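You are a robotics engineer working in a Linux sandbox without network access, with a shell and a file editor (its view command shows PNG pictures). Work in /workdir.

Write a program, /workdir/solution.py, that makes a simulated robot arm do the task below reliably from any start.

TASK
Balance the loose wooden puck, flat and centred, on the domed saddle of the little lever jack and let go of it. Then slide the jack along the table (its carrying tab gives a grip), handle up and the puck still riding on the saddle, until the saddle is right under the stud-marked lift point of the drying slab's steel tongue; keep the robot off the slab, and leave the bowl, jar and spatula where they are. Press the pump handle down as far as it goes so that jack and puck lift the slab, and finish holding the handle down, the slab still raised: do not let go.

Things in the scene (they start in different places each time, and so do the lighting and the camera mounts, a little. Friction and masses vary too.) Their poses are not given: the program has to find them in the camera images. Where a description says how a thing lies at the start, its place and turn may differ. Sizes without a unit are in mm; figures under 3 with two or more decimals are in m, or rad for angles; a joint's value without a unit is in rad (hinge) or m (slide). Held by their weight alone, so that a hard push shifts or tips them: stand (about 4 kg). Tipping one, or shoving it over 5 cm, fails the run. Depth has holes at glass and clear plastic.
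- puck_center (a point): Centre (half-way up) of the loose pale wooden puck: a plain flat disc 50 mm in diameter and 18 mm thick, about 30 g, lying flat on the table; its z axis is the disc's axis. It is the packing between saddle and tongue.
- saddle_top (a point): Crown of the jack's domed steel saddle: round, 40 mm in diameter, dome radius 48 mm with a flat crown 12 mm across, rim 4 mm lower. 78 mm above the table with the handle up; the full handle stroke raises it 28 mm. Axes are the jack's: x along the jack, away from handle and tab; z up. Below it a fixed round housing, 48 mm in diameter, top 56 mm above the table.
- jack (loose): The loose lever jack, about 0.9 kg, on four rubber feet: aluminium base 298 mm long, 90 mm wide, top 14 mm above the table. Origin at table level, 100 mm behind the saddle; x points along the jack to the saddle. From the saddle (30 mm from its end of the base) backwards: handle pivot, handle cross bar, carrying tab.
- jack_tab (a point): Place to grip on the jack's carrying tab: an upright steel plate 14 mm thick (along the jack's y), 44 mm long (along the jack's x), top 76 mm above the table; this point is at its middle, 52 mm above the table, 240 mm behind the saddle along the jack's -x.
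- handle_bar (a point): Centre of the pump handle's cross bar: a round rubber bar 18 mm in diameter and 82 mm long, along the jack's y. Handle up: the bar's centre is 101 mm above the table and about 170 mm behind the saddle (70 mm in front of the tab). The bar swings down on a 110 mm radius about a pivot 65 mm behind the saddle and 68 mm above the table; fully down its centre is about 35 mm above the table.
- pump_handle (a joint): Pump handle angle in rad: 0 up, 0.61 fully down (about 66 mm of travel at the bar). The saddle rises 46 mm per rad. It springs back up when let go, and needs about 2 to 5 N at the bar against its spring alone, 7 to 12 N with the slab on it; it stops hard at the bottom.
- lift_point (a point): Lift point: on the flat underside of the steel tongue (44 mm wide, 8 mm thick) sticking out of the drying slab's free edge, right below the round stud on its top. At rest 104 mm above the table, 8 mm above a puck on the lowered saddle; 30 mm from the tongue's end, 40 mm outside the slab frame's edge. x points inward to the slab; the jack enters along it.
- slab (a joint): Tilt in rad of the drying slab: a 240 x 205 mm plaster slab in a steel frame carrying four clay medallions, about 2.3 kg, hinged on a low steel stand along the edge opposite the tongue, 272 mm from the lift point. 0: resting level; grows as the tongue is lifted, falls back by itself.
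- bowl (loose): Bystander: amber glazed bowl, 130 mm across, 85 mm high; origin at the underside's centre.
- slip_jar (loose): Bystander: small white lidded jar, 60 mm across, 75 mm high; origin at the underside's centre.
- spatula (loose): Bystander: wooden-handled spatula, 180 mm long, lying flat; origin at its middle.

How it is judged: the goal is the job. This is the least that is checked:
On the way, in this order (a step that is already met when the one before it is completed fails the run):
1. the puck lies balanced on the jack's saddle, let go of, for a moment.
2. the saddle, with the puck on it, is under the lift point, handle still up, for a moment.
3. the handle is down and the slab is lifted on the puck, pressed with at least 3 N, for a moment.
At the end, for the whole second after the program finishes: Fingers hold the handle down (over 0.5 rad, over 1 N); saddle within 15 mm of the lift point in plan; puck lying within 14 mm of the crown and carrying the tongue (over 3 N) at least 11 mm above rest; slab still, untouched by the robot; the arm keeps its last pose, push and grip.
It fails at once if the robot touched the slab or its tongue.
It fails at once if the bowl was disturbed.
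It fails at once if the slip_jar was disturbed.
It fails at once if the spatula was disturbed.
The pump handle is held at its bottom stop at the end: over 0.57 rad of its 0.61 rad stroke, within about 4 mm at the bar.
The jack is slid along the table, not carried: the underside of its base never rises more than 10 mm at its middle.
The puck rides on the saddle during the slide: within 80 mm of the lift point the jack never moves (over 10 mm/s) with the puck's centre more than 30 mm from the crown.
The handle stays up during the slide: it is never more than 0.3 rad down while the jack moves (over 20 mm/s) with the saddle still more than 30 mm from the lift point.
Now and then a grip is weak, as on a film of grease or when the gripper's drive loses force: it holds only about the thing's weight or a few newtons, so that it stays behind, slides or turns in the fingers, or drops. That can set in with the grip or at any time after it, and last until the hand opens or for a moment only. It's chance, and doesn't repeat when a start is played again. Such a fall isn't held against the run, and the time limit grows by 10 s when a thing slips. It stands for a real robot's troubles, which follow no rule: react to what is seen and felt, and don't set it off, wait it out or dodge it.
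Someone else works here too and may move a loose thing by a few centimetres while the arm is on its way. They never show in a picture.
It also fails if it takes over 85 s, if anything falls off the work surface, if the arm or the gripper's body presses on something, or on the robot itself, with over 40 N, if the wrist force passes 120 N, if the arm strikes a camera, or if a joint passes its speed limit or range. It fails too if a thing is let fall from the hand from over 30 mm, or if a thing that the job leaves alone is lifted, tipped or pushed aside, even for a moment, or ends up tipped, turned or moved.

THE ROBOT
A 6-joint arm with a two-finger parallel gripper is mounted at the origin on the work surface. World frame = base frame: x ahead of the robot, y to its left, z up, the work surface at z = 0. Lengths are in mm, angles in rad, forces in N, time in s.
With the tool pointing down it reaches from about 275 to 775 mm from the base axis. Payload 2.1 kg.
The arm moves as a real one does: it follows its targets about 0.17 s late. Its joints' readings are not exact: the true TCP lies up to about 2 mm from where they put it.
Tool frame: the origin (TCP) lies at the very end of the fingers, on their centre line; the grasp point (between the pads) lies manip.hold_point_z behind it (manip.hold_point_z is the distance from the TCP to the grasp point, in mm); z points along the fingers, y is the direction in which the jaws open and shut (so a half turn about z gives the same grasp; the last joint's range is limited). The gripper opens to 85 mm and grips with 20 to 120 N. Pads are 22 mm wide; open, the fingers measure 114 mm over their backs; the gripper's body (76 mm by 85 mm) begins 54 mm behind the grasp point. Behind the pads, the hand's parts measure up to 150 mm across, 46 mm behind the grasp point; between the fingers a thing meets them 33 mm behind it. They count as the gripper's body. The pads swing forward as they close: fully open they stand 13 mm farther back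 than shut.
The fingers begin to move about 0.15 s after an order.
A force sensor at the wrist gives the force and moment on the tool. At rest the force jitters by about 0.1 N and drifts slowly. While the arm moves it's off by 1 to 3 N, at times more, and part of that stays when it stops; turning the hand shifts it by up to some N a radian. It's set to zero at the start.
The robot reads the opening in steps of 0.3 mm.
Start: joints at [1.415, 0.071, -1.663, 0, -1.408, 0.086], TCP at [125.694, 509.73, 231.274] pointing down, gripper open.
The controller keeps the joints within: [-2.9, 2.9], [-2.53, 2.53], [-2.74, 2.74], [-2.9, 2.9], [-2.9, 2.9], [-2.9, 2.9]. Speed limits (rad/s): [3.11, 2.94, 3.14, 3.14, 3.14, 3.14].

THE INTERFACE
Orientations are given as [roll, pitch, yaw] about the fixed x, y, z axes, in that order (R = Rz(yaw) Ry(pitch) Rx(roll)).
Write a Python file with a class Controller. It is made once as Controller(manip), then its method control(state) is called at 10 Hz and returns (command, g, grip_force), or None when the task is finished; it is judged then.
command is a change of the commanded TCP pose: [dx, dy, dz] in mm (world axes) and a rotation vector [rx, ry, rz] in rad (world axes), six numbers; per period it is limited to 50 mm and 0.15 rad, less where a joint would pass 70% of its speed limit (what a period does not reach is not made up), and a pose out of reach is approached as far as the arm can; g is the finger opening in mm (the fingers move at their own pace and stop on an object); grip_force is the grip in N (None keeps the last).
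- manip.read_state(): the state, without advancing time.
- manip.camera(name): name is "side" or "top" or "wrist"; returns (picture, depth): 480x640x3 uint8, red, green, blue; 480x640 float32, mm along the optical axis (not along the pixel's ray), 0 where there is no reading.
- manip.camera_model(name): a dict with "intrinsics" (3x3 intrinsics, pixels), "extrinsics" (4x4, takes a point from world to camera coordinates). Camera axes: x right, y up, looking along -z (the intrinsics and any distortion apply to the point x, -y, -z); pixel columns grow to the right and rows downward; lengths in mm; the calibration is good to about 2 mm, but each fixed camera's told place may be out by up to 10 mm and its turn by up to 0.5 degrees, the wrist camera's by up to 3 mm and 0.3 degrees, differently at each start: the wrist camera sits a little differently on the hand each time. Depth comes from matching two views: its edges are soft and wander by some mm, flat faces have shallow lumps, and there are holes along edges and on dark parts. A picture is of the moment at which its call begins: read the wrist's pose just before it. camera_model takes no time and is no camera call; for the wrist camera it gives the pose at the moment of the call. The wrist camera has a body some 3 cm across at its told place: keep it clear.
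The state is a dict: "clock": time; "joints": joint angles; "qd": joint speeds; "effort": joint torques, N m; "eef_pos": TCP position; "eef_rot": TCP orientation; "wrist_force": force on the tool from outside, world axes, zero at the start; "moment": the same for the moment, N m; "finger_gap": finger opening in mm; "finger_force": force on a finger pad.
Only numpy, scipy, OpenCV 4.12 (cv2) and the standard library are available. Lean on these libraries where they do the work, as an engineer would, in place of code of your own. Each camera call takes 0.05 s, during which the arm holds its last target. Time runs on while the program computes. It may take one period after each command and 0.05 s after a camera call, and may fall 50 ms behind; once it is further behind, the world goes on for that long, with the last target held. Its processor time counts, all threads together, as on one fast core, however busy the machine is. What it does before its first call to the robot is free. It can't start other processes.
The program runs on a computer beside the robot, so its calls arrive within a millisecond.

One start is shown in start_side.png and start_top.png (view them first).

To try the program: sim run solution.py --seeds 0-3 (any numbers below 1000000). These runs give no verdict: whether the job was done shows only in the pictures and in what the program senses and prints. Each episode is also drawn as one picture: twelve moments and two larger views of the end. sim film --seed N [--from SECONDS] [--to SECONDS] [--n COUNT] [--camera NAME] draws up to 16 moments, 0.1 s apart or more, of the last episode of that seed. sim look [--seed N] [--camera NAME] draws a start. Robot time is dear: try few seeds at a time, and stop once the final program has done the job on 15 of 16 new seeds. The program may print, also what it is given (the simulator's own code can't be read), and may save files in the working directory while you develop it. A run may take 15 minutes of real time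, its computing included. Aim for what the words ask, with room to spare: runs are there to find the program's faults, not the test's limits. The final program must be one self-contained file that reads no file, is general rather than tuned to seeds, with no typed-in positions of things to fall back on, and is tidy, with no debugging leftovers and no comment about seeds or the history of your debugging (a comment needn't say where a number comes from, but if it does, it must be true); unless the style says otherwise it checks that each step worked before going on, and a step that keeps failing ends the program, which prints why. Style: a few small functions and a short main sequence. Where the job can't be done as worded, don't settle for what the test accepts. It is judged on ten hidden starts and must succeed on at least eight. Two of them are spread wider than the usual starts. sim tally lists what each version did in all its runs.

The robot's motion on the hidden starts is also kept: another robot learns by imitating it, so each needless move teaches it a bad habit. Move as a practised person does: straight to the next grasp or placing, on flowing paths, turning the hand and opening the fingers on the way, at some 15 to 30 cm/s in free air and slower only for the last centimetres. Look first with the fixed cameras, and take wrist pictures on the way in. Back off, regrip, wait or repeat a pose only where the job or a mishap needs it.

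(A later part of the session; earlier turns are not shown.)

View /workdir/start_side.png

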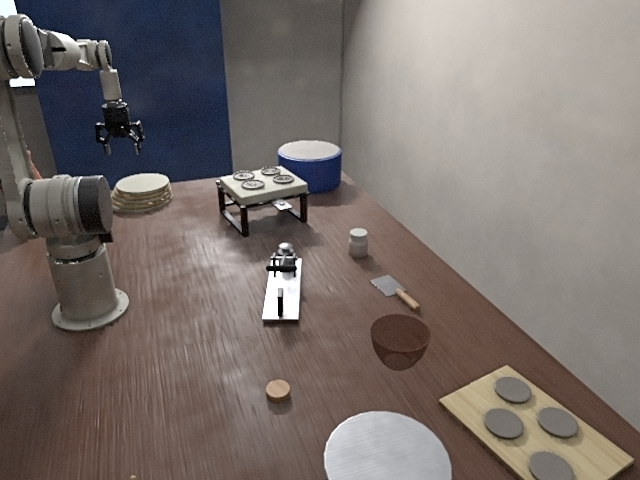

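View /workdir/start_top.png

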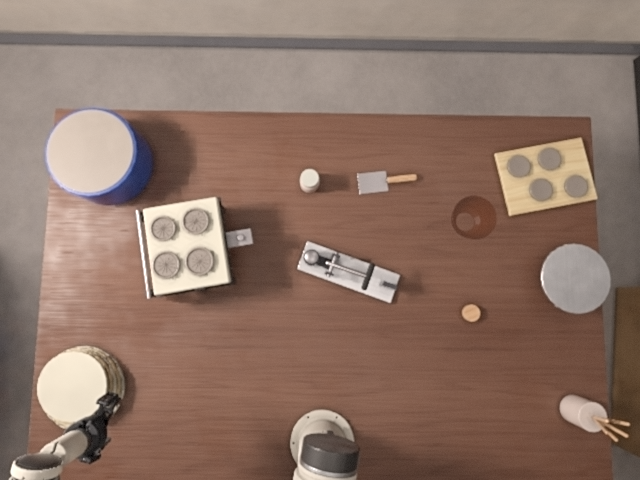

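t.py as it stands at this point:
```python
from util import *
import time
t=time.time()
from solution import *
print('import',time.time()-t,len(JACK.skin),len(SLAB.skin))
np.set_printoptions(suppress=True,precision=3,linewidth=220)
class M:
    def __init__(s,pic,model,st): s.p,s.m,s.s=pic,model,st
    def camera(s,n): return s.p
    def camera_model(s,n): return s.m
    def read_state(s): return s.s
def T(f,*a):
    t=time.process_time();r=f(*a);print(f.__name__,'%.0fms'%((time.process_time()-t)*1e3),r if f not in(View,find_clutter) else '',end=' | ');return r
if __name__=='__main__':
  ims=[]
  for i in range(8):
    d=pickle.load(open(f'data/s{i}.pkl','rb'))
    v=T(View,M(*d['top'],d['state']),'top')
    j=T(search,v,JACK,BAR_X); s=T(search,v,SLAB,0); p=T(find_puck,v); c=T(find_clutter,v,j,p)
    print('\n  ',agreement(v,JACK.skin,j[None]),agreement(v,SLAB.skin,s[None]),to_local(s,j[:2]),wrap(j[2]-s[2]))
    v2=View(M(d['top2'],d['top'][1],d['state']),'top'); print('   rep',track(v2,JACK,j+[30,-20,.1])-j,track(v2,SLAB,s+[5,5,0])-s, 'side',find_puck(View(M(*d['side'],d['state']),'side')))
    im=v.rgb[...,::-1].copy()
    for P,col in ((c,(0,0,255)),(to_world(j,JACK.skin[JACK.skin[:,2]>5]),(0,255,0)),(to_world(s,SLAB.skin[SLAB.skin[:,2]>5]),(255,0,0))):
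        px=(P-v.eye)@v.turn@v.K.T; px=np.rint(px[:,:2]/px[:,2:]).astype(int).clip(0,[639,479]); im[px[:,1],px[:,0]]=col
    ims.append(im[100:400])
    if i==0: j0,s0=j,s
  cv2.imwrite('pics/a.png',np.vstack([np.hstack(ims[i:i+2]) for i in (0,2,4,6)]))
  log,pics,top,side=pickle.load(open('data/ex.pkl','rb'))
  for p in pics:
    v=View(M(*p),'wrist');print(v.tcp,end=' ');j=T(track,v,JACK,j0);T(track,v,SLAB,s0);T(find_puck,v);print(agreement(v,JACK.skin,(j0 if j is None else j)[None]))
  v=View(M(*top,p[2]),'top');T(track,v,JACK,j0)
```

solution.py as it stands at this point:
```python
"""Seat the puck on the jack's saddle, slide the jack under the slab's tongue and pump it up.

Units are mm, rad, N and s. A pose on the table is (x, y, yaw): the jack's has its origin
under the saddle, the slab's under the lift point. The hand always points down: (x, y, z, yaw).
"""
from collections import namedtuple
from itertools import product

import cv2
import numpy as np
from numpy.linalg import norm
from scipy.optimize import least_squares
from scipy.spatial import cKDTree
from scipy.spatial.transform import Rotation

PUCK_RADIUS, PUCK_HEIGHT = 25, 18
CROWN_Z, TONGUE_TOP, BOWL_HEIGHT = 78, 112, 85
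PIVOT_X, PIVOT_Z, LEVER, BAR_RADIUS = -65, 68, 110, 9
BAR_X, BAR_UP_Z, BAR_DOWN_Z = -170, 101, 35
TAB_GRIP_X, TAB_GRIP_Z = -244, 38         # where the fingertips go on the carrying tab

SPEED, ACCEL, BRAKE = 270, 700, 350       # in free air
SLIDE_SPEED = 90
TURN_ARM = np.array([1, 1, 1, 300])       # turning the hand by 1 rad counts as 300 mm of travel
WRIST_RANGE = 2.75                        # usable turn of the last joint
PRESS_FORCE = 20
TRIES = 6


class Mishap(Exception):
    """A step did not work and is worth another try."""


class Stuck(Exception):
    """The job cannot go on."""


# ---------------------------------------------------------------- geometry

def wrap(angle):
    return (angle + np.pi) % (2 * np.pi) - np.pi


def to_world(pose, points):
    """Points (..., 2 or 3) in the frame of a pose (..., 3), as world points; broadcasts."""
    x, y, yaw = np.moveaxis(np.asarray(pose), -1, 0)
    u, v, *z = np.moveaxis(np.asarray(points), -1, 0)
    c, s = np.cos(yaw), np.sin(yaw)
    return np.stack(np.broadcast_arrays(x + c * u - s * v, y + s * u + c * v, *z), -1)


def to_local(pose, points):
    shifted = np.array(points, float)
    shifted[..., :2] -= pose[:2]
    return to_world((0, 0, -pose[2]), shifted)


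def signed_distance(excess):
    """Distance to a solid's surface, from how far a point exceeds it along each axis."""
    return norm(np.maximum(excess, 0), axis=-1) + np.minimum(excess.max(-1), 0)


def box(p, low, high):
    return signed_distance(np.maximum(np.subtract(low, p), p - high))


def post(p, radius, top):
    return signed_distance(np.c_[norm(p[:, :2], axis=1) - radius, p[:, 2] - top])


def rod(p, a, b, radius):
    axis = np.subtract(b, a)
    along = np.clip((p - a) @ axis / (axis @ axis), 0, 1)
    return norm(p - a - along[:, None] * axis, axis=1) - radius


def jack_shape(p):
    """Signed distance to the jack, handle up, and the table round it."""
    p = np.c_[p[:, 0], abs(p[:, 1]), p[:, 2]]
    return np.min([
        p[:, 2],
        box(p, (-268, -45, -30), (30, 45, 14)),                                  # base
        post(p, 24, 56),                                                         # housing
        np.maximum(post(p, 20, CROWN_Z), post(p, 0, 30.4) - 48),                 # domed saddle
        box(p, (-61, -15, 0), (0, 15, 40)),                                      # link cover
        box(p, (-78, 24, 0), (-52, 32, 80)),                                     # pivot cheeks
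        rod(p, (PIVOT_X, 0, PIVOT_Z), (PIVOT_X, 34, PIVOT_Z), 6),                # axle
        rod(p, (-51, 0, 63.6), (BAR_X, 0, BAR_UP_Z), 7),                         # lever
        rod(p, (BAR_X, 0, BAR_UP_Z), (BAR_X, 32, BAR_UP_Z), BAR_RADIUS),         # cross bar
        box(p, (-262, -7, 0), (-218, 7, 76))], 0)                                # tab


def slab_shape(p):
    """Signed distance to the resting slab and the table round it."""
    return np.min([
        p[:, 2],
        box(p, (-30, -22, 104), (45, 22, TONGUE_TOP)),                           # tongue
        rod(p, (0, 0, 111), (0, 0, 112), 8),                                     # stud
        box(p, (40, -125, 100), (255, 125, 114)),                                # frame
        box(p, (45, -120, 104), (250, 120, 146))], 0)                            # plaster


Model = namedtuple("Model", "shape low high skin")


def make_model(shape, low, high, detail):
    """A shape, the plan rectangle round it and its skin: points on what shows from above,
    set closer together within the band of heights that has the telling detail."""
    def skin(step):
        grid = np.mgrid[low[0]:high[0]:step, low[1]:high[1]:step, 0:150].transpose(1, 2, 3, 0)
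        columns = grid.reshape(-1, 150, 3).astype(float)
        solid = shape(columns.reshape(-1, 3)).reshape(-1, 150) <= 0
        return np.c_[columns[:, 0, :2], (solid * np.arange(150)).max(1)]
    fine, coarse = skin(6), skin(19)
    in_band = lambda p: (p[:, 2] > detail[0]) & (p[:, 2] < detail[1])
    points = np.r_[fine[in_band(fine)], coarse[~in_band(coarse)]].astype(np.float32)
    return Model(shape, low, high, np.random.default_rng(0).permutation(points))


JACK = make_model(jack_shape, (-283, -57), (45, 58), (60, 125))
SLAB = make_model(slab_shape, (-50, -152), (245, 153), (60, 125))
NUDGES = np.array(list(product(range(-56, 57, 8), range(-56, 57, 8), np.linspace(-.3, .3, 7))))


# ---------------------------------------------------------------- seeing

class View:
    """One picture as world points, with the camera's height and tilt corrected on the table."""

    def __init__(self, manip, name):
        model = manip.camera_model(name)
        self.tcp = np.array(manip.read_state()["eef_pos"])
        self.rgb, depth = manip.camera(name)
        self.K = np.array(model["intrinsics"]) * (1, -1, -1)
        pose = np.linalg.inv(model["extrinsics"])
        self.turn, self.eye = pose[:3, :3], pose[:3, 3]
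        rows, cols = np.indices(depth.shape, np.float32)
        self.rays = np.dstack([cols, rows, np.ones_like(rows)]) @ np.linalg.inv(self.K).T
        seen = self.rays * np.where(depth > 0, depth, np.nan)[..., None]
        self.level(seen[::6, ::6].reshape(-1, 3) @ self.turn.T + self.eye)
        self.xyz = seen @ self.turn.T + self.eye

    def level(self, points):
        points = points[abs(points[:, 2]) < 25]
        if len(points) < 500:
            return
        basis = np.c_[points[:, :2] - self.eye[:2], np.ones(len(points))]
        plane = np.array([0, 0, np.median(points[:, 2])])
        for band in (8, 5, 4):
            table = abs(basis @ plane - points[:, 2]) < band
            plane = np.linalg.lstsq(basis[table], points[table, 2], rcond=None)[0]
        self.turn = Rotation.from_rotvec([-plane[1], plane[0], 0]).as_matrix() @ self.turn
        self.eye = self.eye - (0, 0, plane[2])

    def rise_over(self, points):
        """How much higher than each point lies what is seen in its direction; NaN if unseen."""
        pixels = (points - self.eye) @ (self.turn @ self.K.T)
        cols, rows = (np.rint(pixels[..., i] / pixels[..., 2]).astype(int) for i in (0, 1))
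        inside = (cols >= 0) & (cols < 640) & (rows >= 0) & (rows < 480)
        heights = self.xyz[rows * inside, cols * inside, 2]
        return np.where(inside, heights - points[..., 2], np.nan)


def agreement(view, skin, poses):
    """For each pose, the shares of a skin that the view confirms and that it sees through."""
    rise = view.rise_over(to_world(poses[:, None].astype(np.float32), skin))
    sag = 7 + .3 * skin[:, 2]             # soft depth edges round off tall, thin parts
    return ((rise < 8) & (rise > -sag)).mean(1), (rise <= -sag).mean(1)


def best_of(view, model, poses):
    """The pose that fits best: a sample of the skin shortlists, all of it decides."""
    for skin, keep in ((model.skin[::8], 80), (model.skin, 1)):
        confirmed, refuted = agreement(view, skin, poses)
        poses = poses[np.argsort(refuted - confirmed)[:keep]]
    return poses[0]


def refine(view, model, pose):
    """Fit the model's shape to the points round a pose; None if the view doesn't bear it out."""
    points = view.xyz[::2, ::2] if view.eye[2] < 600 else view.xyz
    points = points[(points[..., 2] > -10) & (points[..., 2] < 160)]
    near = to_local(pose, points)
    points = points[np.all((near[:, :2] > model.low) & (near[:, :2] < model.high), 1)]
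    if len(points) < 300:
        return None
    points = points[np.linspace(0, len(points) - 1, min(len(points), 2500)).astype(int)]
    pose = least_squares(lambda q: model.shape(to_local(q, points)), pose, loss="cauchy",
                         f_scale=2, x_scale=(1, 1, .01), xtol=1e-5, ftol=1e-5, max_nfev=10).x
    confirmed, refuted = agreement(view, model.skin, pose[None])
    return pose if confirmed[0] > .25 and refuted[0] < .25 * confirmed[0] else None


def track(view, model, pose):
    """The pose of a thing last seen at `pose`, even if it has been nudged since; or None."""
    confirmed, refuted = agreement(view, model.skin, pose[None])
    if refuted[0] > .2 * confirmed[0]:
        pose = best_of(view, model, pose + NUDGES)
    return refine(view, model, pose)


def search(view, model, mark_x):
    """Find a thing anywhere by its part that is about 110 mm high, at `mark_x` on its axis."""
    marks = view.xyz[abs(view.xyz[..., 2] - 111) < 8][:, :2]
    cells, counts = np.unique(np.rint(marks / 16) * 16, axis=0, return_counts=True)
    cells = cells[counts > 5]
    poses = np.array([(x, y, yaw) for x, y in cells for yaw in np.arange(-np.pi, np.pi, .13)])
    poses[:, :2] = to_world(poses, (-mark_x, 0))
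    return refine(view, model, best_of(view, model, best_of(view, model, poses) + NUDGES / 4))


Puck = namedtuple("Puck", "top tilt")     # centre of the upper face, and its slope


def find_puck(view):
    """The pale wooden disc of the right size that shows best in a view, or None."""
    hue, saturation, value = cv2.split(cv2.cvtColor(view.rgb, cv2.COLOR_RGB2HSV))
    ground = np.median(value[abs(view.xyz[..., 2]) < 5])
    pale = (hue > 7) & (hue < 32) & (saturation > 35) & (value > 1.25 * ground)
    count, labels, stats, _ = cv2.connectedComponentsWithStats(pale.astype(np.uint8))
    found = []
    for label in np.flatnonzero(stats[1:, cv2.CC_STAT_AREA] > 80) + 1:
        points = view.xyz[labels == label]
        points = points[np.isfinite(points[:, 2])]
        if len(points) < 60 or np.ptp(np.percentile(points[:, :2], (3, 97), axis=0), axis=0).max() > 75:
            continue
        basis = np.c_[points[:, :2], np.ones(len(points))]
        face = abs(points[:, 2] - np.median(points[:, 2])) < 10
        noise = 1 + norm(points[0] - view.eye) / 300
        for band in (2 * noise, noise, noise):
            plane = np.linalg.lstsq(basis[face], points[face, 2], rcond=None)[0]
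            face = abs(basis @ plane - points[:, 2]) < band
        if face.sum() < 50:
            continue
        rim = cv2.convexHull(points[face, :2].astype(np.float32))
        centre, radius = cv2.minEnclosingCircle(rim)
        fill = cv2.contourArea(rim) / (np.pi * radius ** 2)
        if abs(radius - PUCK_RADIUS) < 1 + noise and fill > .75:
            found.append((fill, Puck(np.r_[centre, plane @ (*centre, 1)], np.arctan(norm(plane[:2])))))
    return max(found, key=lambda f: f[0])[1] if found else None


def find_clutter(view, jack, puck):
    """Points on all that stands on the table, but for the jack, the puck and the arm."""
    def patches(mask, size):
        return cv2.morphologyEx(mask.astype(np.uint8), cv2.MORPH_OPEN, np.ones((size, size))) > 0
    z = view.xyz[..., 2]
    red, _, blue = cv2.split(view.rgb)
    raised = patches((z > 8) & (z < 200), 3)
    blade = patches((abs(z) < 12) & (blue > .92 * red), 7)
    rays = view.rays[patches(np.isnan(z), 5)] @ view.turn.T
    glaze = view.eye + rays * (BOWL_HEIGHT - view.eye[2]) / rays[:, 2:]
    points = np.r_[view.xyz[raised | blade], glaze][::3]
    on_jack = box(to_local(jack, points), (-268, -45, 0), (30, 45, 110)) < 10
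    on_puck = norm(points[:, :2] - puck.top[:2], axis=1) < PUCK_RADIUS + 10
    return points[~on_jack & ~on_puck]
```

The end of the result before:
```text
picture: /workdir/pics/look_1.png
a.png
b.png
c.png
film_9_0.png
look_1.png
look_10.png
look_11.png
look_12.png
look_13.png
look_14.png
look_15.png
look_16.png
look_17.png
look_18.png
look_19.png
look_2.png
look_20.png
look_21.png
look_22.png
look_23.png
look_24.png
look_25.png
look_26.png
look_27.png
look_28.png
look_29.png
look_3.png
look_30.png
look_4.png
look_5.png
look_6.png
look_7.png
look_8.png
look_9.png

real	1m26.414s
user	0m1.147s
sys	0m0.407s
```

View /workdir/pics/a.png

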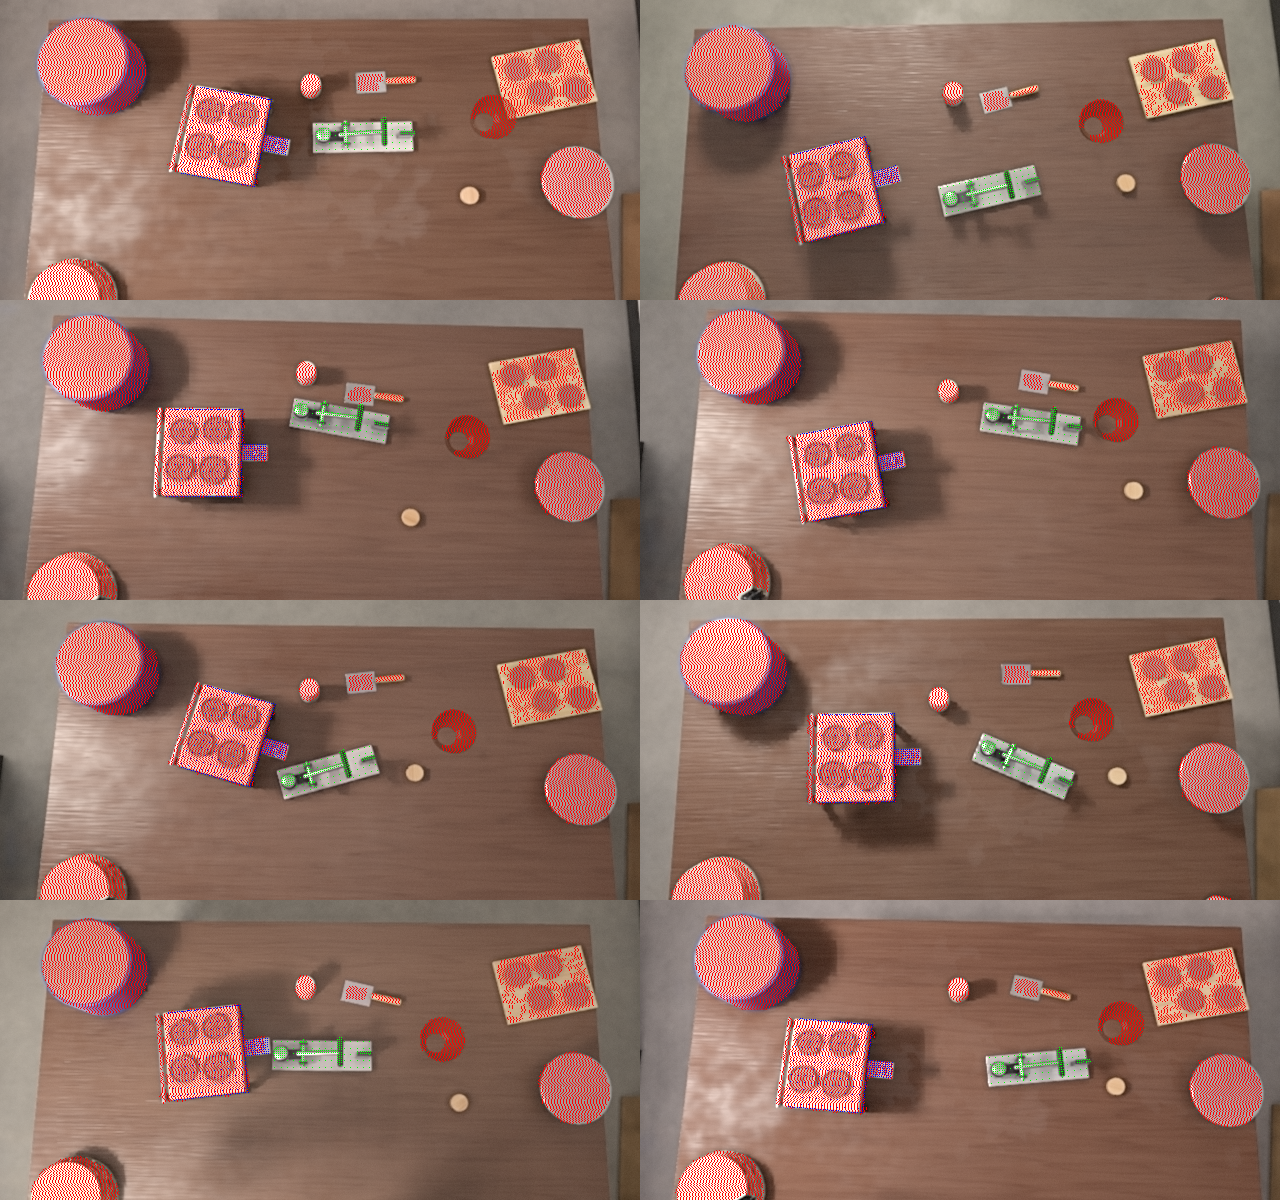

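```bash
cd /workdir; python3 - <<'E'
import cv2,numpy as np
ims=[]
for i in range(1,31):
    im=cv2.imread(f'pics/look_{i}.png')[130:370,130:560].copy(); cv2.putText(im,str(i+7),(5,230),0,.8,(0,255,255),2); ims.append(im)
cv2.imwrite('pics/a.png',np.vstack([np.hstack(ims[i:i+5]) for i in range(0,30,5)]))
E
```

View /workdir/pics/a.png

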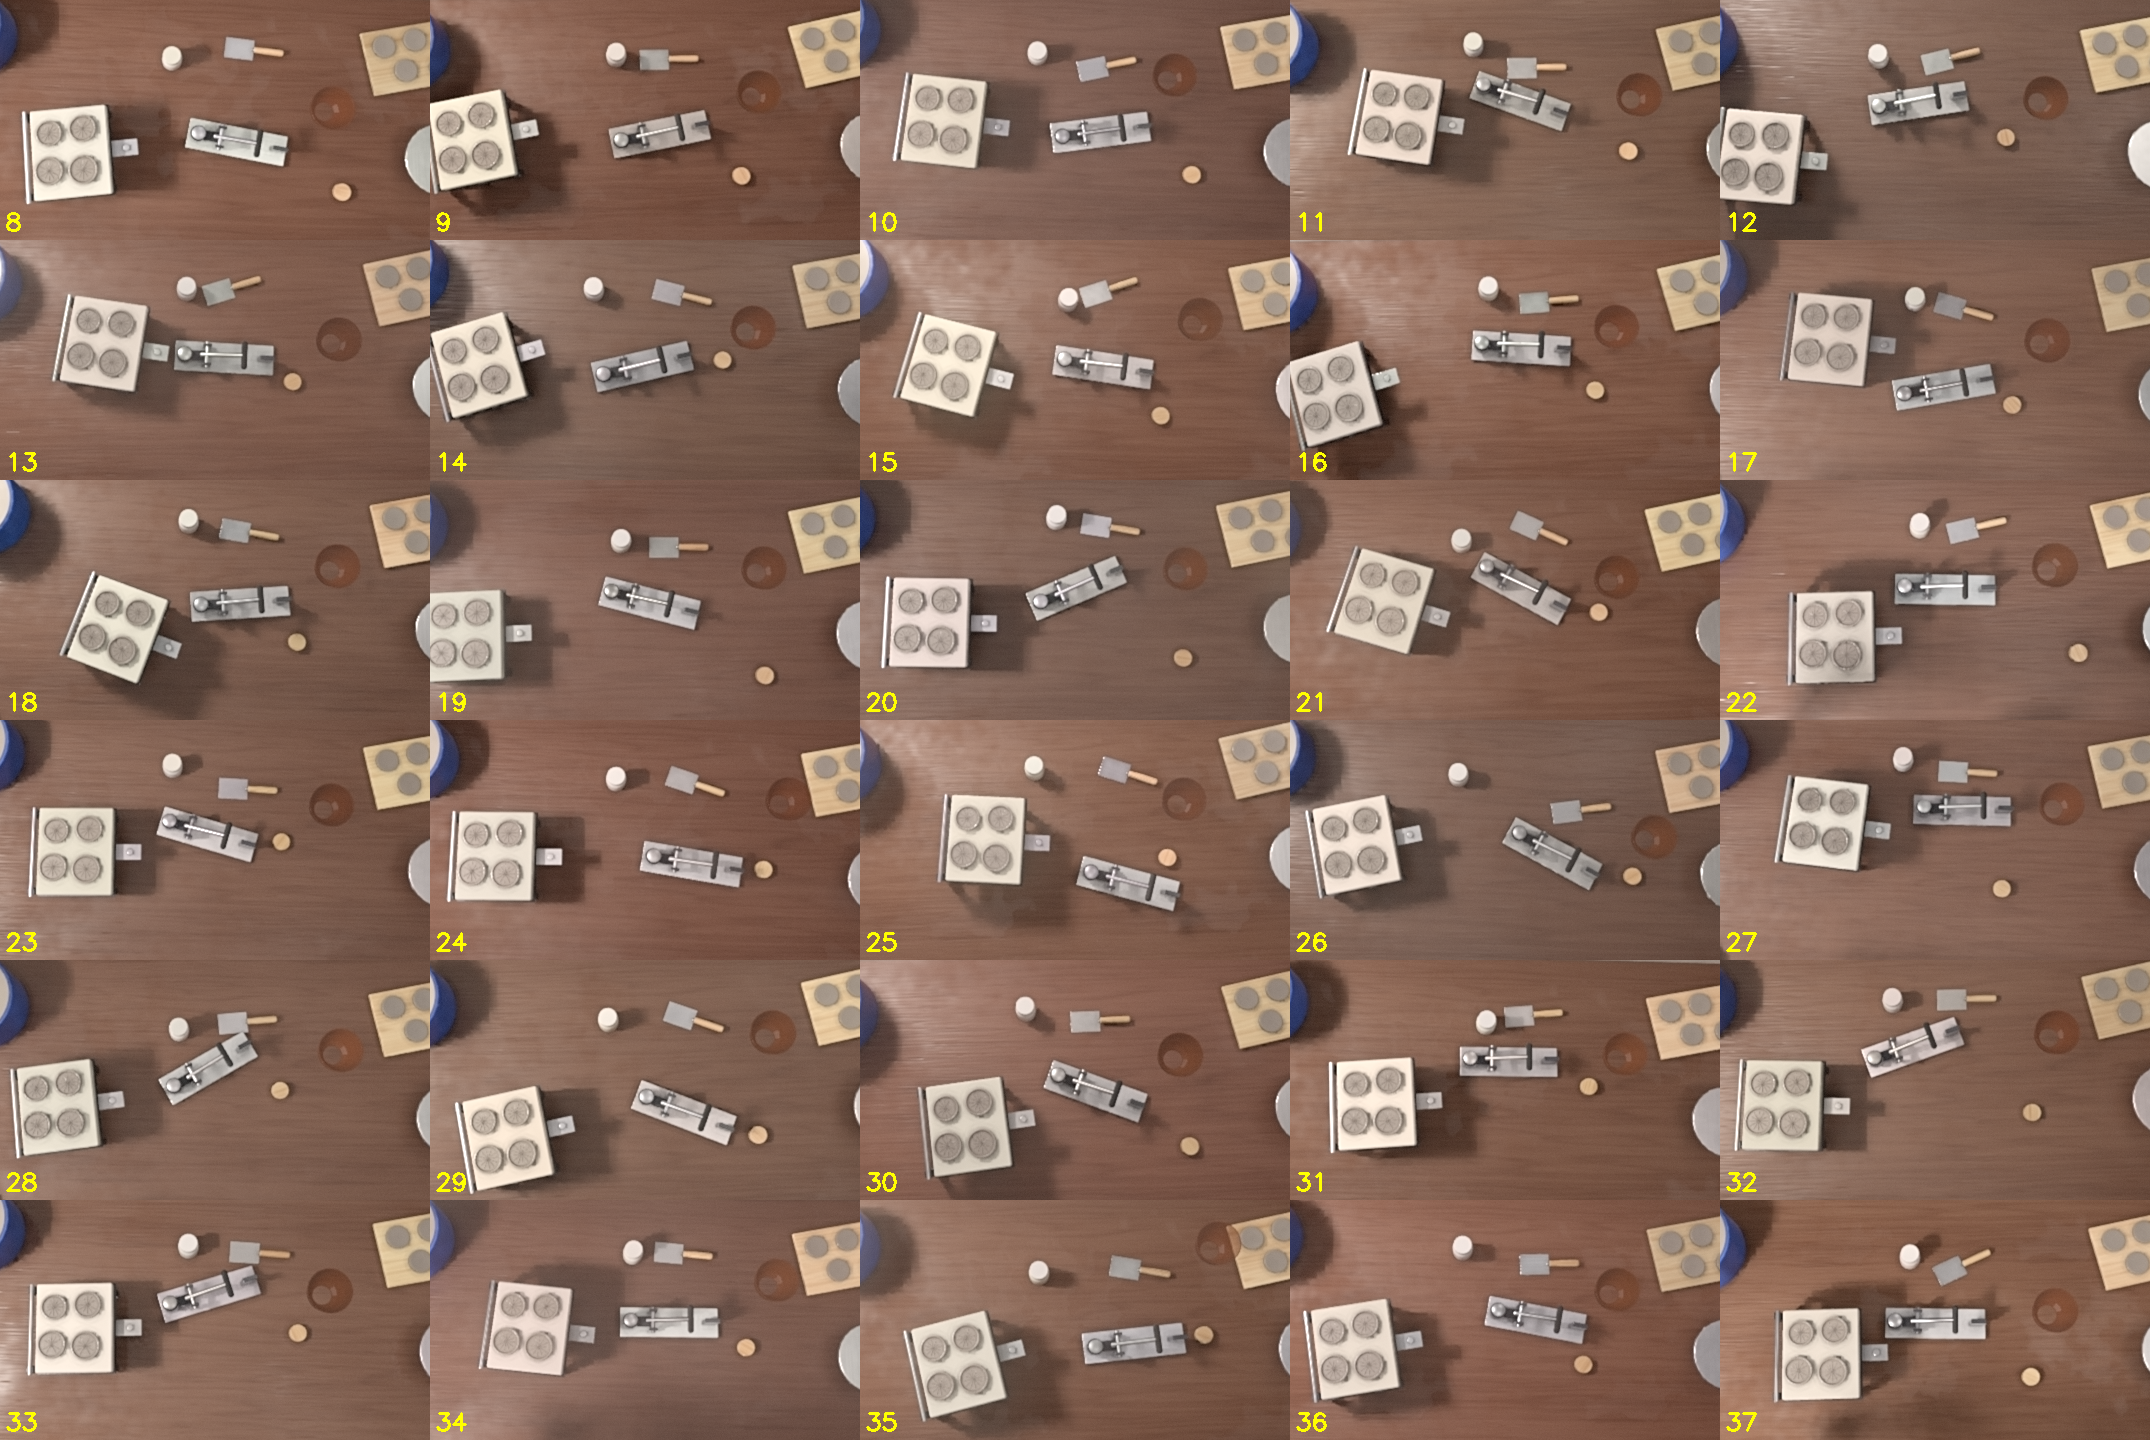

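```bash
cd /workdir; python3 - <<'E'
s=open('solution.py').read()
s=s.replace('from scipy.optimize','from scipy.ndimage import find_objects, map_coordinates\nfrom scipy.optimize')
a=s.index('Model = namedtuple'); b=s.index('NUDGES =')
s=s[:a]+'''class Model:
    """A shape's distance field over a plan rectangle, and points on what shows from above."""
    CELL = 2

    def __init__(self, shape, low, high):
        self.low, self.high = np.r_[low, -10], np.r_[high, 160]
        grid = np.stack(np.mgrid[tuple(map(slice, self.low, self.high + 1, [self.CELL] * 3))], -1)
        self.field = shape(grid.reshape(-1, 3)).reshape(grid.shape[:3])
        top = np.dstack([grid[:, :, 0, :2], np.where(self.field <= 0, grid[..., 2], 0).max(2)])
        fine, coarse = (top[::n, ::n].reshape(-1, 3).astype(np.float32) for n in (3, 9))
        detail = lambda p: (p[:, 2] > 60) & (p[:, 2] < 125)
        self.solid = fine[fine[:, 2] > 0]
        self.skin = np.r_[fine[detail(fine)], coarse[~detail(coarse)]]

    def distance(self, points):
        return map_coordinates(self.field, (points - self.low).T / self.CELL, order=1, mode="nearest")


JACK = Model(jack_shape, (-282, -58), (44, 58))
SLAB = Model(slab_shape, (-50, -146), (244, 146))
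'''+s[b:]
s=s.replace('model.skin[::8]','model.skin[::7]')
a=s.index('def refine'); b=s.index('def track')
s=s[:a]+'''def refine(view, model, pose):
    """Fit the model's shape to the points round a pose; None if the view doesn't bear it out."""
    points = (view.xyz[::3, ::3] if view.name == "wrist" else view.xyz).reshape(-1, 3)
    points = points[(abs(points[:, 0] - pose[0]) < 300) & (abs(points[:, 1] - pose[1]) < 300)]
    near = to_local(pose, points)
    points = points[np.all((near > model.low) & (near < model.high), 1)]
    if len(points) < 300:
        return None
    pose = least_squares(lambda q: model.distance(to_local(q, points)), pose, loss="cauchy",
                         f_scale=2, x_scale=(1, 1, .01), xtol=1e-5, ftol=1e-5, max_nfev=12).x
    confirmed, refuted = agreement(view, model.skin, pose[None])
    return pose if confirmed[0] > .25 and refuted[0] < .25 * confirmed[0] else None


'''+s[b:]
s=s.replace('''        self.tcp = np.array(manip.read_state()["eef_pos"])
''','''        self.name, self.hand = name, hand_pose(manip.read_state())
''')
s=s.replace('''def signed_distance''','''def hand_pose(state):
    return np.r_[state["eef_pos"], state["eef_rot"][2]]


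def signed_distance''')
s=s.replace('''    count, labels, stats, _ = cv2.connectedComponentsWithStats(pale.astype(np.uint8))
''','''    _, labels, stats, _ = cv2.connectedComponentsWithStats(pale.astype(np.uint8))
    windows = find_objects(labels)
''').replace('points = view.xyz[labels == label]','points = view.xyz[windows[label - 1]][labels[windows[label - 1]] == label]')
s=s.replace('''def find_clutter(view, jack, puck):
    """Points on all that stands on the table, but for the jack, the puck and the arm."""''','''def find_clutter(view, jack, slab, puck):
    """Points on all that stands on the table, but for the jack, the slab and the puck."""''')
a=s.index('    on_jack = box')
s=s[:a]+'''    own = np.r_[to_world(jack, JACK.solid), to_world(slab, SLAB.solid)]
    apart = cKDTree(own[:, :2]).query(points[:, :2], distance_upper_bound=15)[0] > 15
    return points[apart & (norm(points[:, :2] - puck.top[:2], axis=1) > PUCK_RADIUS + 10)]


# ---------------------------------------------------------------- planning

def in_wrist_range(xy, yaw):
    return abs(np.arctan2(xy[1], xy[0]) - yaw) < WRIST_RANGE


def hand_room(points, tip, yaw):
    """Sideways room between the half-open hand, its fingertips at `tip`, and obstacle points."""
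    x, y, z = to_local(np.r_[tip[:2], yaw], points).T
    half_x = np.interp(z - tip[2], (20, 35, 55, 65, 115, 120), (11, 20, 20, 40, 40, 100))
    half_y = np.interp(z - tip[2], (15, 60), (49, 75))
    return signed_distance(np.c_[abs(x) - half_x, abs(y) - half_y]).min(initial=np.inf)


def roomy_yaw(obstacles, tip, preferred):
    """The turn of the hand nearest the preferred one that leaves it room at `tip`."""
    near = obstacles[(norm(obstacles[:, :2] - tip[:2], axis=1) < 150) & (obstacles[:, 2] > tip[2] + 4)]
    yaws = [preferred + turn for turn in sorted(np.linspace(-1.8, 1.8, 25), key=abs)]
    return max((yaw for yaw in yaws if in_wrist_range(tip, yaw)),
               key=lambda yaw: min(hand_room(near, tip, yaw), 18))


def plan_slide(start, slab, clutter):
    """Jack poses from its start to the lift point: a short curve that ends along the tongue
    and keeps the base clear of the clutter and of the stand's legs."""
    legs = to_world(slab, SLAB.solid[abs(SLAB.solid[:, 1]) > 95])
    obstacles = cKDTree(np.r_[clutter, legs][:, :2])
    outline = np.array([*product(np.linspace(-268, 30, 11), (-45, 45)), (30, 0), (-268, 0)])
    way, turn = slab[:2] - start[:2], wrap(slab[2] - start[2])
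    lead_in = to_world(slab, (-.3 * norm(way), 0))
    t = np.linspace(0, 1, 41)
    bezier = np.c_[(1 - t) ** 3, 3 * t * (1 - t) ** 2, 3 * t * t * (1 - t), t ** 3]

    def curve(lead_out, window):
        turned = np.clip((t - window[0]) / (window[1] - window[0]), 0, 1)
        saddle = bezier @ [start[:2], to_world(start, lead_out) + way / 3, lead_in, slab[:2]]
        return np.c_[saddle, start[2] + turn * turned * turned * (3 - 2 * turned)]

    def cost(path):
        room = obstacles.query(to_world(path[::3, None], outline), distance_upper_bound=50)[0].min(1)
        return slide_lengths(path)[-1] + 4 * np.mean(np.maximum(40 - room, 0) ** 2)

    windows = ((0, .9), (0, .5), (.25, .9), (.5, .95))
    return min((curve(*c) for c in product(product((0, -40, 40), (0, -50, 50)), windows)), key=cost)


def slide_lengths(path):
    """Distance along a path of jack poses, counting at each step whichever end travels more."""
    ends = to_world(path[:, None], [(0, 0), (TAB_GRIP_X, 0)])
    return np.r_[0, np.cumsum(norm(np.diff(ends, axis=0), axis=2).max(1))]


def braking_speed(distance, brake, period):
    """The highest speed from which `distance` is enough to stop."""
    return min(np.hypot(np.sqrt(2 * brake * distance), brake * period / 2) - brake * period / 2
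               + 5, distance / period)


def capped(vector, limit):
    return vector * min(1, limit / max(norm(vector), 1e-9))


# ---------------------------------------------------------------- acting

class Controller:
    """Each step of the job is a generator that yields one command per control period."""

    def __init__(self, manip):
        self.manip = manip
        self.gap, self.force = 85, 40
        self.velocity = np.zeros(4)
        self.seated = self.parked = False
        self.steps = self.job()

    def control(self, state):
        self.state, self.period = state, .1
        return next(self.steps, None)

    def job(self):
        self.target = hand_pose(self.state)
        try:
            self.survey()
            for _ in range(TRIES):
                try:
                    if not self.seated:
                        yield from self.pick_puck()
                        yield from self.seat_puck()
                    if not self.parked:
                        yield from self.grip_tab()
                        yield from self.slide_jack()
                    yield from self.press_handle()
                    print("Holding the handle down, slab raised.")
                    return
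                except Mishap as mishap:
                    print(f"Mishap at {self.state['clock']:.1f} s: {mishap}.")
                    yield from self.recover()
            raise Stuck(f"{TRIES} tries have failed")
        except Stuck as reason:
            print(f"Giving up: {reason}.")

    # ---- looking

    def view(self, name):
        self.period = .15                 # the arm waits while a picture is taken
        return View(self.manip, name)

    def survey(self):
        for _ in range(3):
            view = self.view("top")
            found = search(view, JACK, BAR_X), search(view, SLAB, 0), find_puck(view)
            if all(thing is not None for thing in found):
                self.jack, self.slab, self.puck = found
                self.clutter = find_clutter(view, *found)
                return
        raise Stuck("the top camera does not show the jack, the slab and the puck")

    def watch_jack(self, view):
        pose = track(view, JACK, self.jack)
        if pose is not None:
            self.jack = pose
        return pose is not None

    def obstacles(self):
        return np.r_[self.clutter, to_world(self.jack, JACK.solid), to_world(self.slab, SLAB.solid)]

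    def height_around(self, radius):
        """Height of the tallest thing near the hand."""
        points = self.obstacles()
        return points[norm(points[:, :2] - self.target[:2], axis=1) < radius, 2].max(initial=0)

    def over_jack(self, x, z):
        """The hand's pose above a point on the jack's axis, jaws across the jack."""
        xy = to_world(self.jack, (x, 0))
        yaws = self.jack[2] + np.pi * np.arange(-2, 3)
        yaw = min(yaws[in_wrist_range(xy, yaws)], key=lambda yaw: abs(yaw - self.target[3]))
        return np.r_[xy, z, yaw]

    # ---- moving

    def steer(self, goal, speed=SPEED, brake=BRAKE):
        """One period's command towards a hand pose; height and plan each have their own pace."""
        error = (goal - self.target) * TURN_ARM
        for axes in ([0, 1, 3], [2]):
            pace = min(speed, braking_speed(norm(error[axes]), brake, self.period))
            wanted = capped(error[axes] / self.period, pace)
            self.velocity[axes] += capped(wanted - self.velocity[axes], ACCEL * self.period)
        step = self.velocity * self.period / TURN_ARM
        self.target = self.target + step
        return np.r_[step[:3], 0, 0, step[3]], self.gap, self.force

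    def reach(self, aim, clear, leave=0, brake=BRAKE):
        """Rise to `leave`, cross at `clear` or higher and come down on aim(), which may move."""
        while self.target[2] < leave:
            aim()
            yield self.steer(np.r_[self.target[:2], max(clear, leave + 10), self.target[3]])
        for _ in range(100):
            goal = aim()
            if norm(goal[:3] - self.state["eef_pos"]) < 1.5 and norm(self.velocity) < 15:
                return
            away = norm(((goal - self.target) * TURN_ARM)[[0, 1, 3]])
            height = min(goal[2] + 3 * max(away - 2, 0), clear + .25 * away, max(clear, self.target[2]))
            middle = (goal[:2] + self.target[:2]) / 2
            round_base = 2 * middle * max(min(350, norm(goal[:2])) / norm(middle) - 1, 0)
            yield self.steer(np.r_[goal[:2] + round_base, height, goal[3]], brake=brake)
        raise Mishap("the hand did not arrive")

    def fingers(self, gap, force=None):
        """Hold still until the fingers have opened to `gap` or closed on something."""
        self.gap, self.force = gap, force or self.force
        hold, last = self.target, self.state["finger_gap"]
        for tick in range(15):
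            yield self.steer(hold)
            now = self.state["finger_gap"]
            if abs(now - gap) < 2 or tick > 2 and abs(now - last) < .4:
                return
            last = now

    def check_grip(self, width, thing):
        if abs(self.state["finger_gap"] - width) > 5:
            raise Mishap(f"the {thing} is not in the fingers")

    # ---- the steps

    def pick_puck(self):
        yaw = self.target[3]

        def aim():
            nonlocal yaw
            if norm(self.puck.top[:2] - self.target[:2]) < 250:
                self.puck = find_puck(self.view("wrist")) or self.puck
            tip = np.r_[self.puck.top[:2], max(self.puck.top[2] - PUCK_HEIGHT + 2, 2)]
            yaw = roomy_yaw(self.obstacles(), tip, yaw)
            return np.r_[tip, yaw]

        self.gap = 68
        yield from self.reach(aim, clear=130)
        yield from self.fingers(35, 40)
        self.check_grip(2 * PUCK_RADIUS, "puck")

    def seat_puck(self):
        in_hand = to_local(self.target[[0, 1, 3]], self.puck.top) - (0, 0, self.target[2])
        in_hand[1] = 0
        saddle_seen = False

        def aim():
            nonlocal in_hand, saddle_seen
            self.check_grip(2 * PUCK_RADIUS, "puck")
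            view = self.view("wrist")
            puck = find_puck(view)
            if puck:
                in_hand = to_local(view.hand[[0, 1, 3]], puck.top) - (0, 0, view.hand[2])
            saddle_seen |= self.watch_jack(view)
            goal = self.over_jack(0, CROWN_Z + PUCK_HEIGHT - in_hand[2])
            if norm(self.slab[:2] - self.jack[:2]) < 120:
                slab = track(view, SLAB, self.slab)
                self.slab = self.slab if slab is None else slab
            goal[3] = roomy_yaw(self.obstacles(), goal[:3], goal[3])
            goal[:2] = to_world(goal[[0, 1, 3]], -in_hand[:2])
            return goal

        yield from self.reach(aim, clear=130, leave=max(self.height_around(120), 25), brake=250)
        yield from self.fingers(62)
        self.seated = True

    def check_puck(self, puck, jack, limit):
        if puck and (norm(puck.top[:2] - jack[:2]) > limit or abs(puck.top[2] - CROWN_Z - PUCK_HEIGHT) > limit):
            self.seated = False
            raise Mishap("the puck is not centred on the saddle")

    def grip_tab(self):
        def aim():
            view = self.view("wrist")
            if self.watch_jack(view):
                self.check_puck(find_puck(view), self.jack, 4)
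            if self.target[2] > 115:
                self.gap = 40
            return self.over_jack(TAB_GRIP_X, TAB_GRIP_Z)

        yield from self.reach(aim, clear=125, leave=100 if self.height_around(30) > 77 else 0)
        yield from self.fingers(0, 100)
        self.check_grip(14, "tab")

    def slide_jack(self):
        flip = self.target[3] - self.jack[2]

        def held(hand):
            yaw = hand[3] - flip
            return np.r_[to_world(np.r_[hand[:2], yaw], (-TAB_GRIP_X, 0)), yaw]

        view = self.view("top")
        start, slab = track(view, JACK, self.jack), track(view, SLAB, self.slab)
        if start is None or slab is None:
            raise Mishap("the top camera does not show the jack and the slab")
        path = plan_slide(start, slab, self.clutter)
        lengths = slide_lengths(path)
        shift = first_shift = start - held(self.target)
        done = speed = 0
        for _ in range(150):
            view = self.view("top")
            self.jack = held(view.hand)
            seen = track(view, JACK, self.jack + shift)
            if seen is not None:
                self.check_puck(find_puck(view), seen, 12)
                slip = to_local((0, 0, seen[2]), (seen - self.jack - first_shift)[:2])
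                if abs(slip[0]) > 8 or abs(slip[1]) > 25:
                    raise Mishap("the tab slipped in the fingers")
                shift = shift + .3 * (seen - self.jack - shift) * (1, 1, 0)
                if done > lengths[-1] - .01 and norm(seen[:2] - slab[:2]) < 2.5 and norm(self.velocity) < 10:
                    break
            speed = min(speed + 150 * self.period, SLIDE_SPEED, braking_speed(max(lengths[-1] - done, 0), 100, self.period))
            done += speed * self.period
            pose = np.array([np.interp(done, lengths, column) for column in path.T]) - shift
            yield self.steer(np.r_[to_world(pose, (TAB_GRIP_X, 0)), TAB_GRIP_Z, pose[2] + flip])
        else:
            raise Mishap("the saddle did not reach the lift point")
        yield from self.fingers(28)
        self.parked, self.slab = True, slab

    def press_handle(self):
        def on_bar(z):
            return self.over_jack(PIVOT_X - np.sqrt(LEVER ** 2 - (z - BAR_RADIUS - PIVOT_Z) ** 2), z)

        def aim():
            self.watch_jack(self.view("wrist"))
            return on_bar(BAR_UP_Z + BAR_RADIUS + 4)

        yield from self.reach(aim, clear=125, leave=85)
        rest, bottom = self.state["wrist_force"][2], BAR_DOWN_Z + BAR_RADIUS
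        for _ in range(60):
            push = self.state["wrist_force"][2] - rest
            if abs(push - PRESS_FORCE) < 2 and self.state["eef_pos"][2] < bottom + 4 and norm(self.velocity) < 2:
                break
            by_feel = self.target[2] - .04 * (PRESS_FORCE - push)
            z = min(by_feel, bottom + 3) if push < PRESS_FORCE else by_feel
            goal = on_bar(max(z, self.target[2] - 12, bottom - 8))
            yield self.steer(np.r_[goal[:2], max(z, bottom - 8), goal[3]], speed=80, brake=150)
        else:
            raise Mishap("the handle did not come to its stop")
        tongue = to_world(self.slab, [(x, y, TONGUE_TOP + 20) for x in (-18, 18) for y in (-10, 0, 10)])
        self.lift = 20 + np.nanmedian(self.view("top").rise_over(tongue))
        if not self.lift > 13:
            raise Stuck("the slab did not rise")

    def recover(self):
        self.velocity[:] = 0
        yield from self.fingers(40 if self.seated else 68)
        if not self.seated:
            for name in ("wrist", "top", "side"):
                puck = find_puck(self.view(name))
                if puck:
                    self.puck = puck
                    return
            raise Stuck("the puck is lost")
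'''
open('solution.py','w').write(s)
E
cat > mkdev.sh <<'E'
cat solution.py devtail.py > dev.py
E
cat > devtail.py <<'E'

import pickle, time, os
np.set_printoptions(suppress=True,precision=1,linewidth=200)
_Base=Controller
_ev=[]
def _wrap(name):
    f=globals()[name]
    def g(*a):
        r=f(*a)
        tag=name if name=='find_puck' else ('jack' if a[1] is JACK else 'slab')
        if r is None: _ev.append(f'{a[0].name[0]}:{tag[-4:]}-')
        elif name=='find_puck': _ev.append(f'{a[0].name[0]}:puck{r.top} t{r.tilt:.2f}')
        else: _ev.append(f'{a[0].name[0]}:{tag}{r[:2]} {r[2]:.3f}')
        return r
    globals()[name]=g
_wrap('find_puck');_wrap('track');_wrap('search')
class _M:
    def __init__(s,m): s.m=m; s.pics=[]
    def read_state(s): return s.m.read_state()
    def camera_model(s,n): s.md=s.m.camera_model(n); s.st=s.m.read_state(); return s.md
    def camera(s,n): p=s.m.camera(n); s.pics.append((n,p,s.md,s.st)); return p
class Controller(_Base):
    def __init__(s,m): super().__init__(_M(m)); s.lines=[]
    def control(s,st):
        t=time.process_time(); r=super().control(st); t=time.process_time()-t
        g=s.steps.gi_yieldfrom
        s.lines.append(f"{st['clock']:5.2f} {g.__name__[:9] if g else '-':9} {t*1e3:3.0f}ms p{st['eef_pos']} y{st['eef_rot'][2]:.2f} F{st['wrist_force']} Mz{st['moment'][2]:.2f} g{st['finger_gap']:.1f}/{st['finger_force']:.0f} "+' '.join(_ev)); _ev.clear()
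        if r is None:
            for n in ('top','side','wrist'): s.manip.camera_model(n); s.manip.camera(n)
            P=s.manip.pics; tag='%.0f'%abs(P[0][2]['extrinsics'][0,3]*1000)
            open(f'data/log{tag}.txt','w').write('\n'.join(s.lines)+'\n'); pickle.dump(P,open(f'data/run{tag}.pkl','wb'))
            print('log',tag,'lift',getattr(s,'lift',None))
        return r
E
sed -i 's/find_clutter,v,j,p/find_clutter,v,j,s,p/; s/v.tcp/v.hand/' t.py
sed -i "s/^    ims.append(im\[100:400\])/    pa=T(plan_slide,j,s,c) if 0 else plan_slide(j,s,c)\n    for q in pa[::4]:\n        P=to_world(q,[(-268,-45,14),(30,-45,14),(30,45,14),(-268,45,14)]);px=(P-v.eye)@v.turn@v.K.T;cv2.polylines(im,[np.rint(px[:,:2]\/px[:,2:]).astype('i4')],True,(0,255,255))\n    ims.append(im[100:400])/" t.py
OMP_NUM_THREADS=1 OPENBLAS_NUM_THREADS=1 python3 t.py
```

View /workdir/pics/a.png

```text
import 3.673353672027588 271 453
View 21ms  | search 41ms [629.662 -11.969   1.581] | search 98ms [594.76  117.165   1.383] | find_puck 34ms Puck(top=array([ 452.842, -438.641,   16.821]), tilt=np.float64(0.05722981100914418)) | find_clutter 17ms  | 
   (array([0.878]), array([0.03])) (array([0.755]), array([0.009])) [-120.351  -58.389] 0.19819943815748875
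   rep [-0.544  0.468  0.   ] [-2.003  0.229 -0.008] side None
View 19ms  | search 46ms [435.916  43.881   1.774] | search 108ms [502.649 214.988   1.801] | find_puck 17ms Puck(top=array([ 475.947, -483.72 ,   15.619]), tilt=np.float64(0.08126981604097483)) | find_clutter 11ms  | 
   (array([0.904]), array([0.055])) (array([0.792]), array([0.015])) [-151.376  104.002] -0.026537845808800142
   rep [-0.412 -0.033 -0.001] [0.122 0.648 0.003] side Puck(top=array([ 484.343, -490.8  ,   17.768]), tilt=np.float64(0.11614869277743387))
View 42ms  | search 54ms [700.823  58.736   1.406] | search 80ms [567.175 181.409   1.589] | find_puck 18ms Puck(top=array([ 390.883, -273.132,   16.709]), tilt=np.float64(0.05631818235908819)) | find_clutter 11ms  | 
   (array([0.838]), array([0.041])) (array([0.753]), array([0.022])) [-125.131 -131.349] -0.18327957321956312
   rep [ 0.635  0.364 -0.006] [-0.746  0.902 -0.004] side None
View 17ms  | search 53ms [668.816 -64.295   1.442] | search 87ms [521.897 217.404   1.777] | find_puck 16ms Puck(top=array([ 457.35 , -494.247,   15.883]), tilt=np.float64(0.028721241784621855)) | find_clutter 11ms  | 
   (array([0.856]), array([0.03])) (array([0.757]), array([0.015])) [-305.771  -86.276] -0.3345461738051272
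   rep [-0.936 -0.211  0.005] [-0.076  0.198 -0.001] side Puck(top=array([ 454.837, -480.774,   17.174]), tilt=np.float64(0.05451255334727527))
View 16ms  | search 62ms [492.227 111.437   1.854] | search 80ms [579.047 143.548   1.307] | find_puck 16ms Puck(top=array([ 522.303, -265.495,   14.278]), tilt=np.float64(0.06595746206987298)) | find_clutter 12ms  | 
   (array([0.893]), array([0.048])) (array([0.784]), array([0.026])) [-53.637  75.445] 0.5467839860117607
   rep [ 0.526 -0.431 -0.006] [0.301 0.068 0.002] side None
View 17ms  | search 56ms [577.202 -79.83    1.135] | search 83ms [549.96  147.684   1.575] | find_puck 13ms Puck(top=array([ 490.371, -470.246,   16.777]), tilt=np.float64(0.0770573672587241)) | find_clutter 11ms  | 
   (array([0.86]), array([0.018])) (array([0.713]), array([0.033])) [-227.633  -26.227] -0.4402656738941584
   rep [-0.071  0.539  0.005] [ 1.199 -1.038  0.006] side Puck(top=array([ 491.86 , -469.886,   17.527]), tilt=np.float64(0.05689265290876253))
View 16ms  | search 56ms [571.115 118.147   1.586] | search 86ms [582.597 177.156   1.69 ] | find_puck 18ms Puck(top=array([ 435.447, -411.249,   15.342]), tilt=np.float64(0.09360960335484568)) | find_clutter 11ms  | 
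   (array([0.867]), array([0.063])) (array([0.733]), array([0.031])) [-57.222  18.425] -0.1043692481237306
   rep [ 0.41   0.77  -0.007] [ 2.446 -0.305  0.005] side Puck(top=array([ 443.742, -398.883,   14.919]), tilt=np.float64(0.14816625434232894))
View 16ms  | search 57ms [519.82  -88.553   1.683] | search 99ms [502.872 238.823   1.516] | find_puck 13ms Puck(top=array([ 482.579, -437.309,   15.649]), tilt=np.float64(0.06042610719144984)) | find_clutter 11ms  | 
   (array([0.897]), array([0.041])) (array([0.764]), array([0.04])) [-325.973  -34.702] 0.1660444290812677
   rep [ 1.157 -0.804  0.002] [ 0.696  0.305 -0.002] side Puck(top=array([ 484.266, -429.861,   17.197]), tilt=np.float64(0.05793118269928721))
[479.928 190.282 231.26    1.514] track 19ms None | track 46ms [582.41  111.103   1.372] | find_puck 11ms None | (array([0.129]), array([0.018]))
[579.854 100.428 230.369   1.571] track 26ms [619.635 -14.509   1.569] | track 79ms [583.511 113.06    1.377] | find_puck 10ms None | (array([0.517]), array([0.011]))
[600.011  15.411 185.173   1.569] track 28ms [620.018 -14.588   1.574] | track 54ms [583.851 113.377   1.375] | find_puck 9ms None | (array([0.609]), array([0.015]))
[620.113 -69.638 140.316   1.571] track 34ms [620.461 -13.933   1.574] | track 8ms None | find_puck 10ms None | (array([0.705]), array([0.011]))
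[ 620.173 -101.917  143.244    1.57 ] track 38ms [620.589 -13.76    1.574] | track 3ms None | find_puck 9ms None | (array([0.827]), array([0.018]))
[ 620.087 -169.705  150.119    1.571] track 35ms [620.88  -13.888   1.576] | track 2ms None | find_puck 11ms None | (array([0.69]), array([0.011]))
[ 619.941 -193.908  143.633    1.57 ] track 44ms [620.901 -14.103   1.576] | track 2ms None | find_puck 10ms None | (array([0.653]), array([0.007]))
[ 620.118 -244.791  130.188    1.57 ] track 36ms [621.44  -14.167   1.575] | track 2ms None | find_puck 10ms None | (array([0.458]), array([0.]))
[ 514.617 -363.87    99.235    1.402] track 20ms None | track 1ms None | find_puck 12ms None | (array([0.048]), array([0.007]))
[ 450.326 -435.762   80.167    1.301] track 1ms None | track 1ms None | find_puck 13ms Puck(top=array([ 445.046, -443.406,   17.921]), tilt=np.float64(0.0027534602416520574)) | (array([0.]), array([0.]))
track 26ms [630.065 -10.367   1.576] |
```

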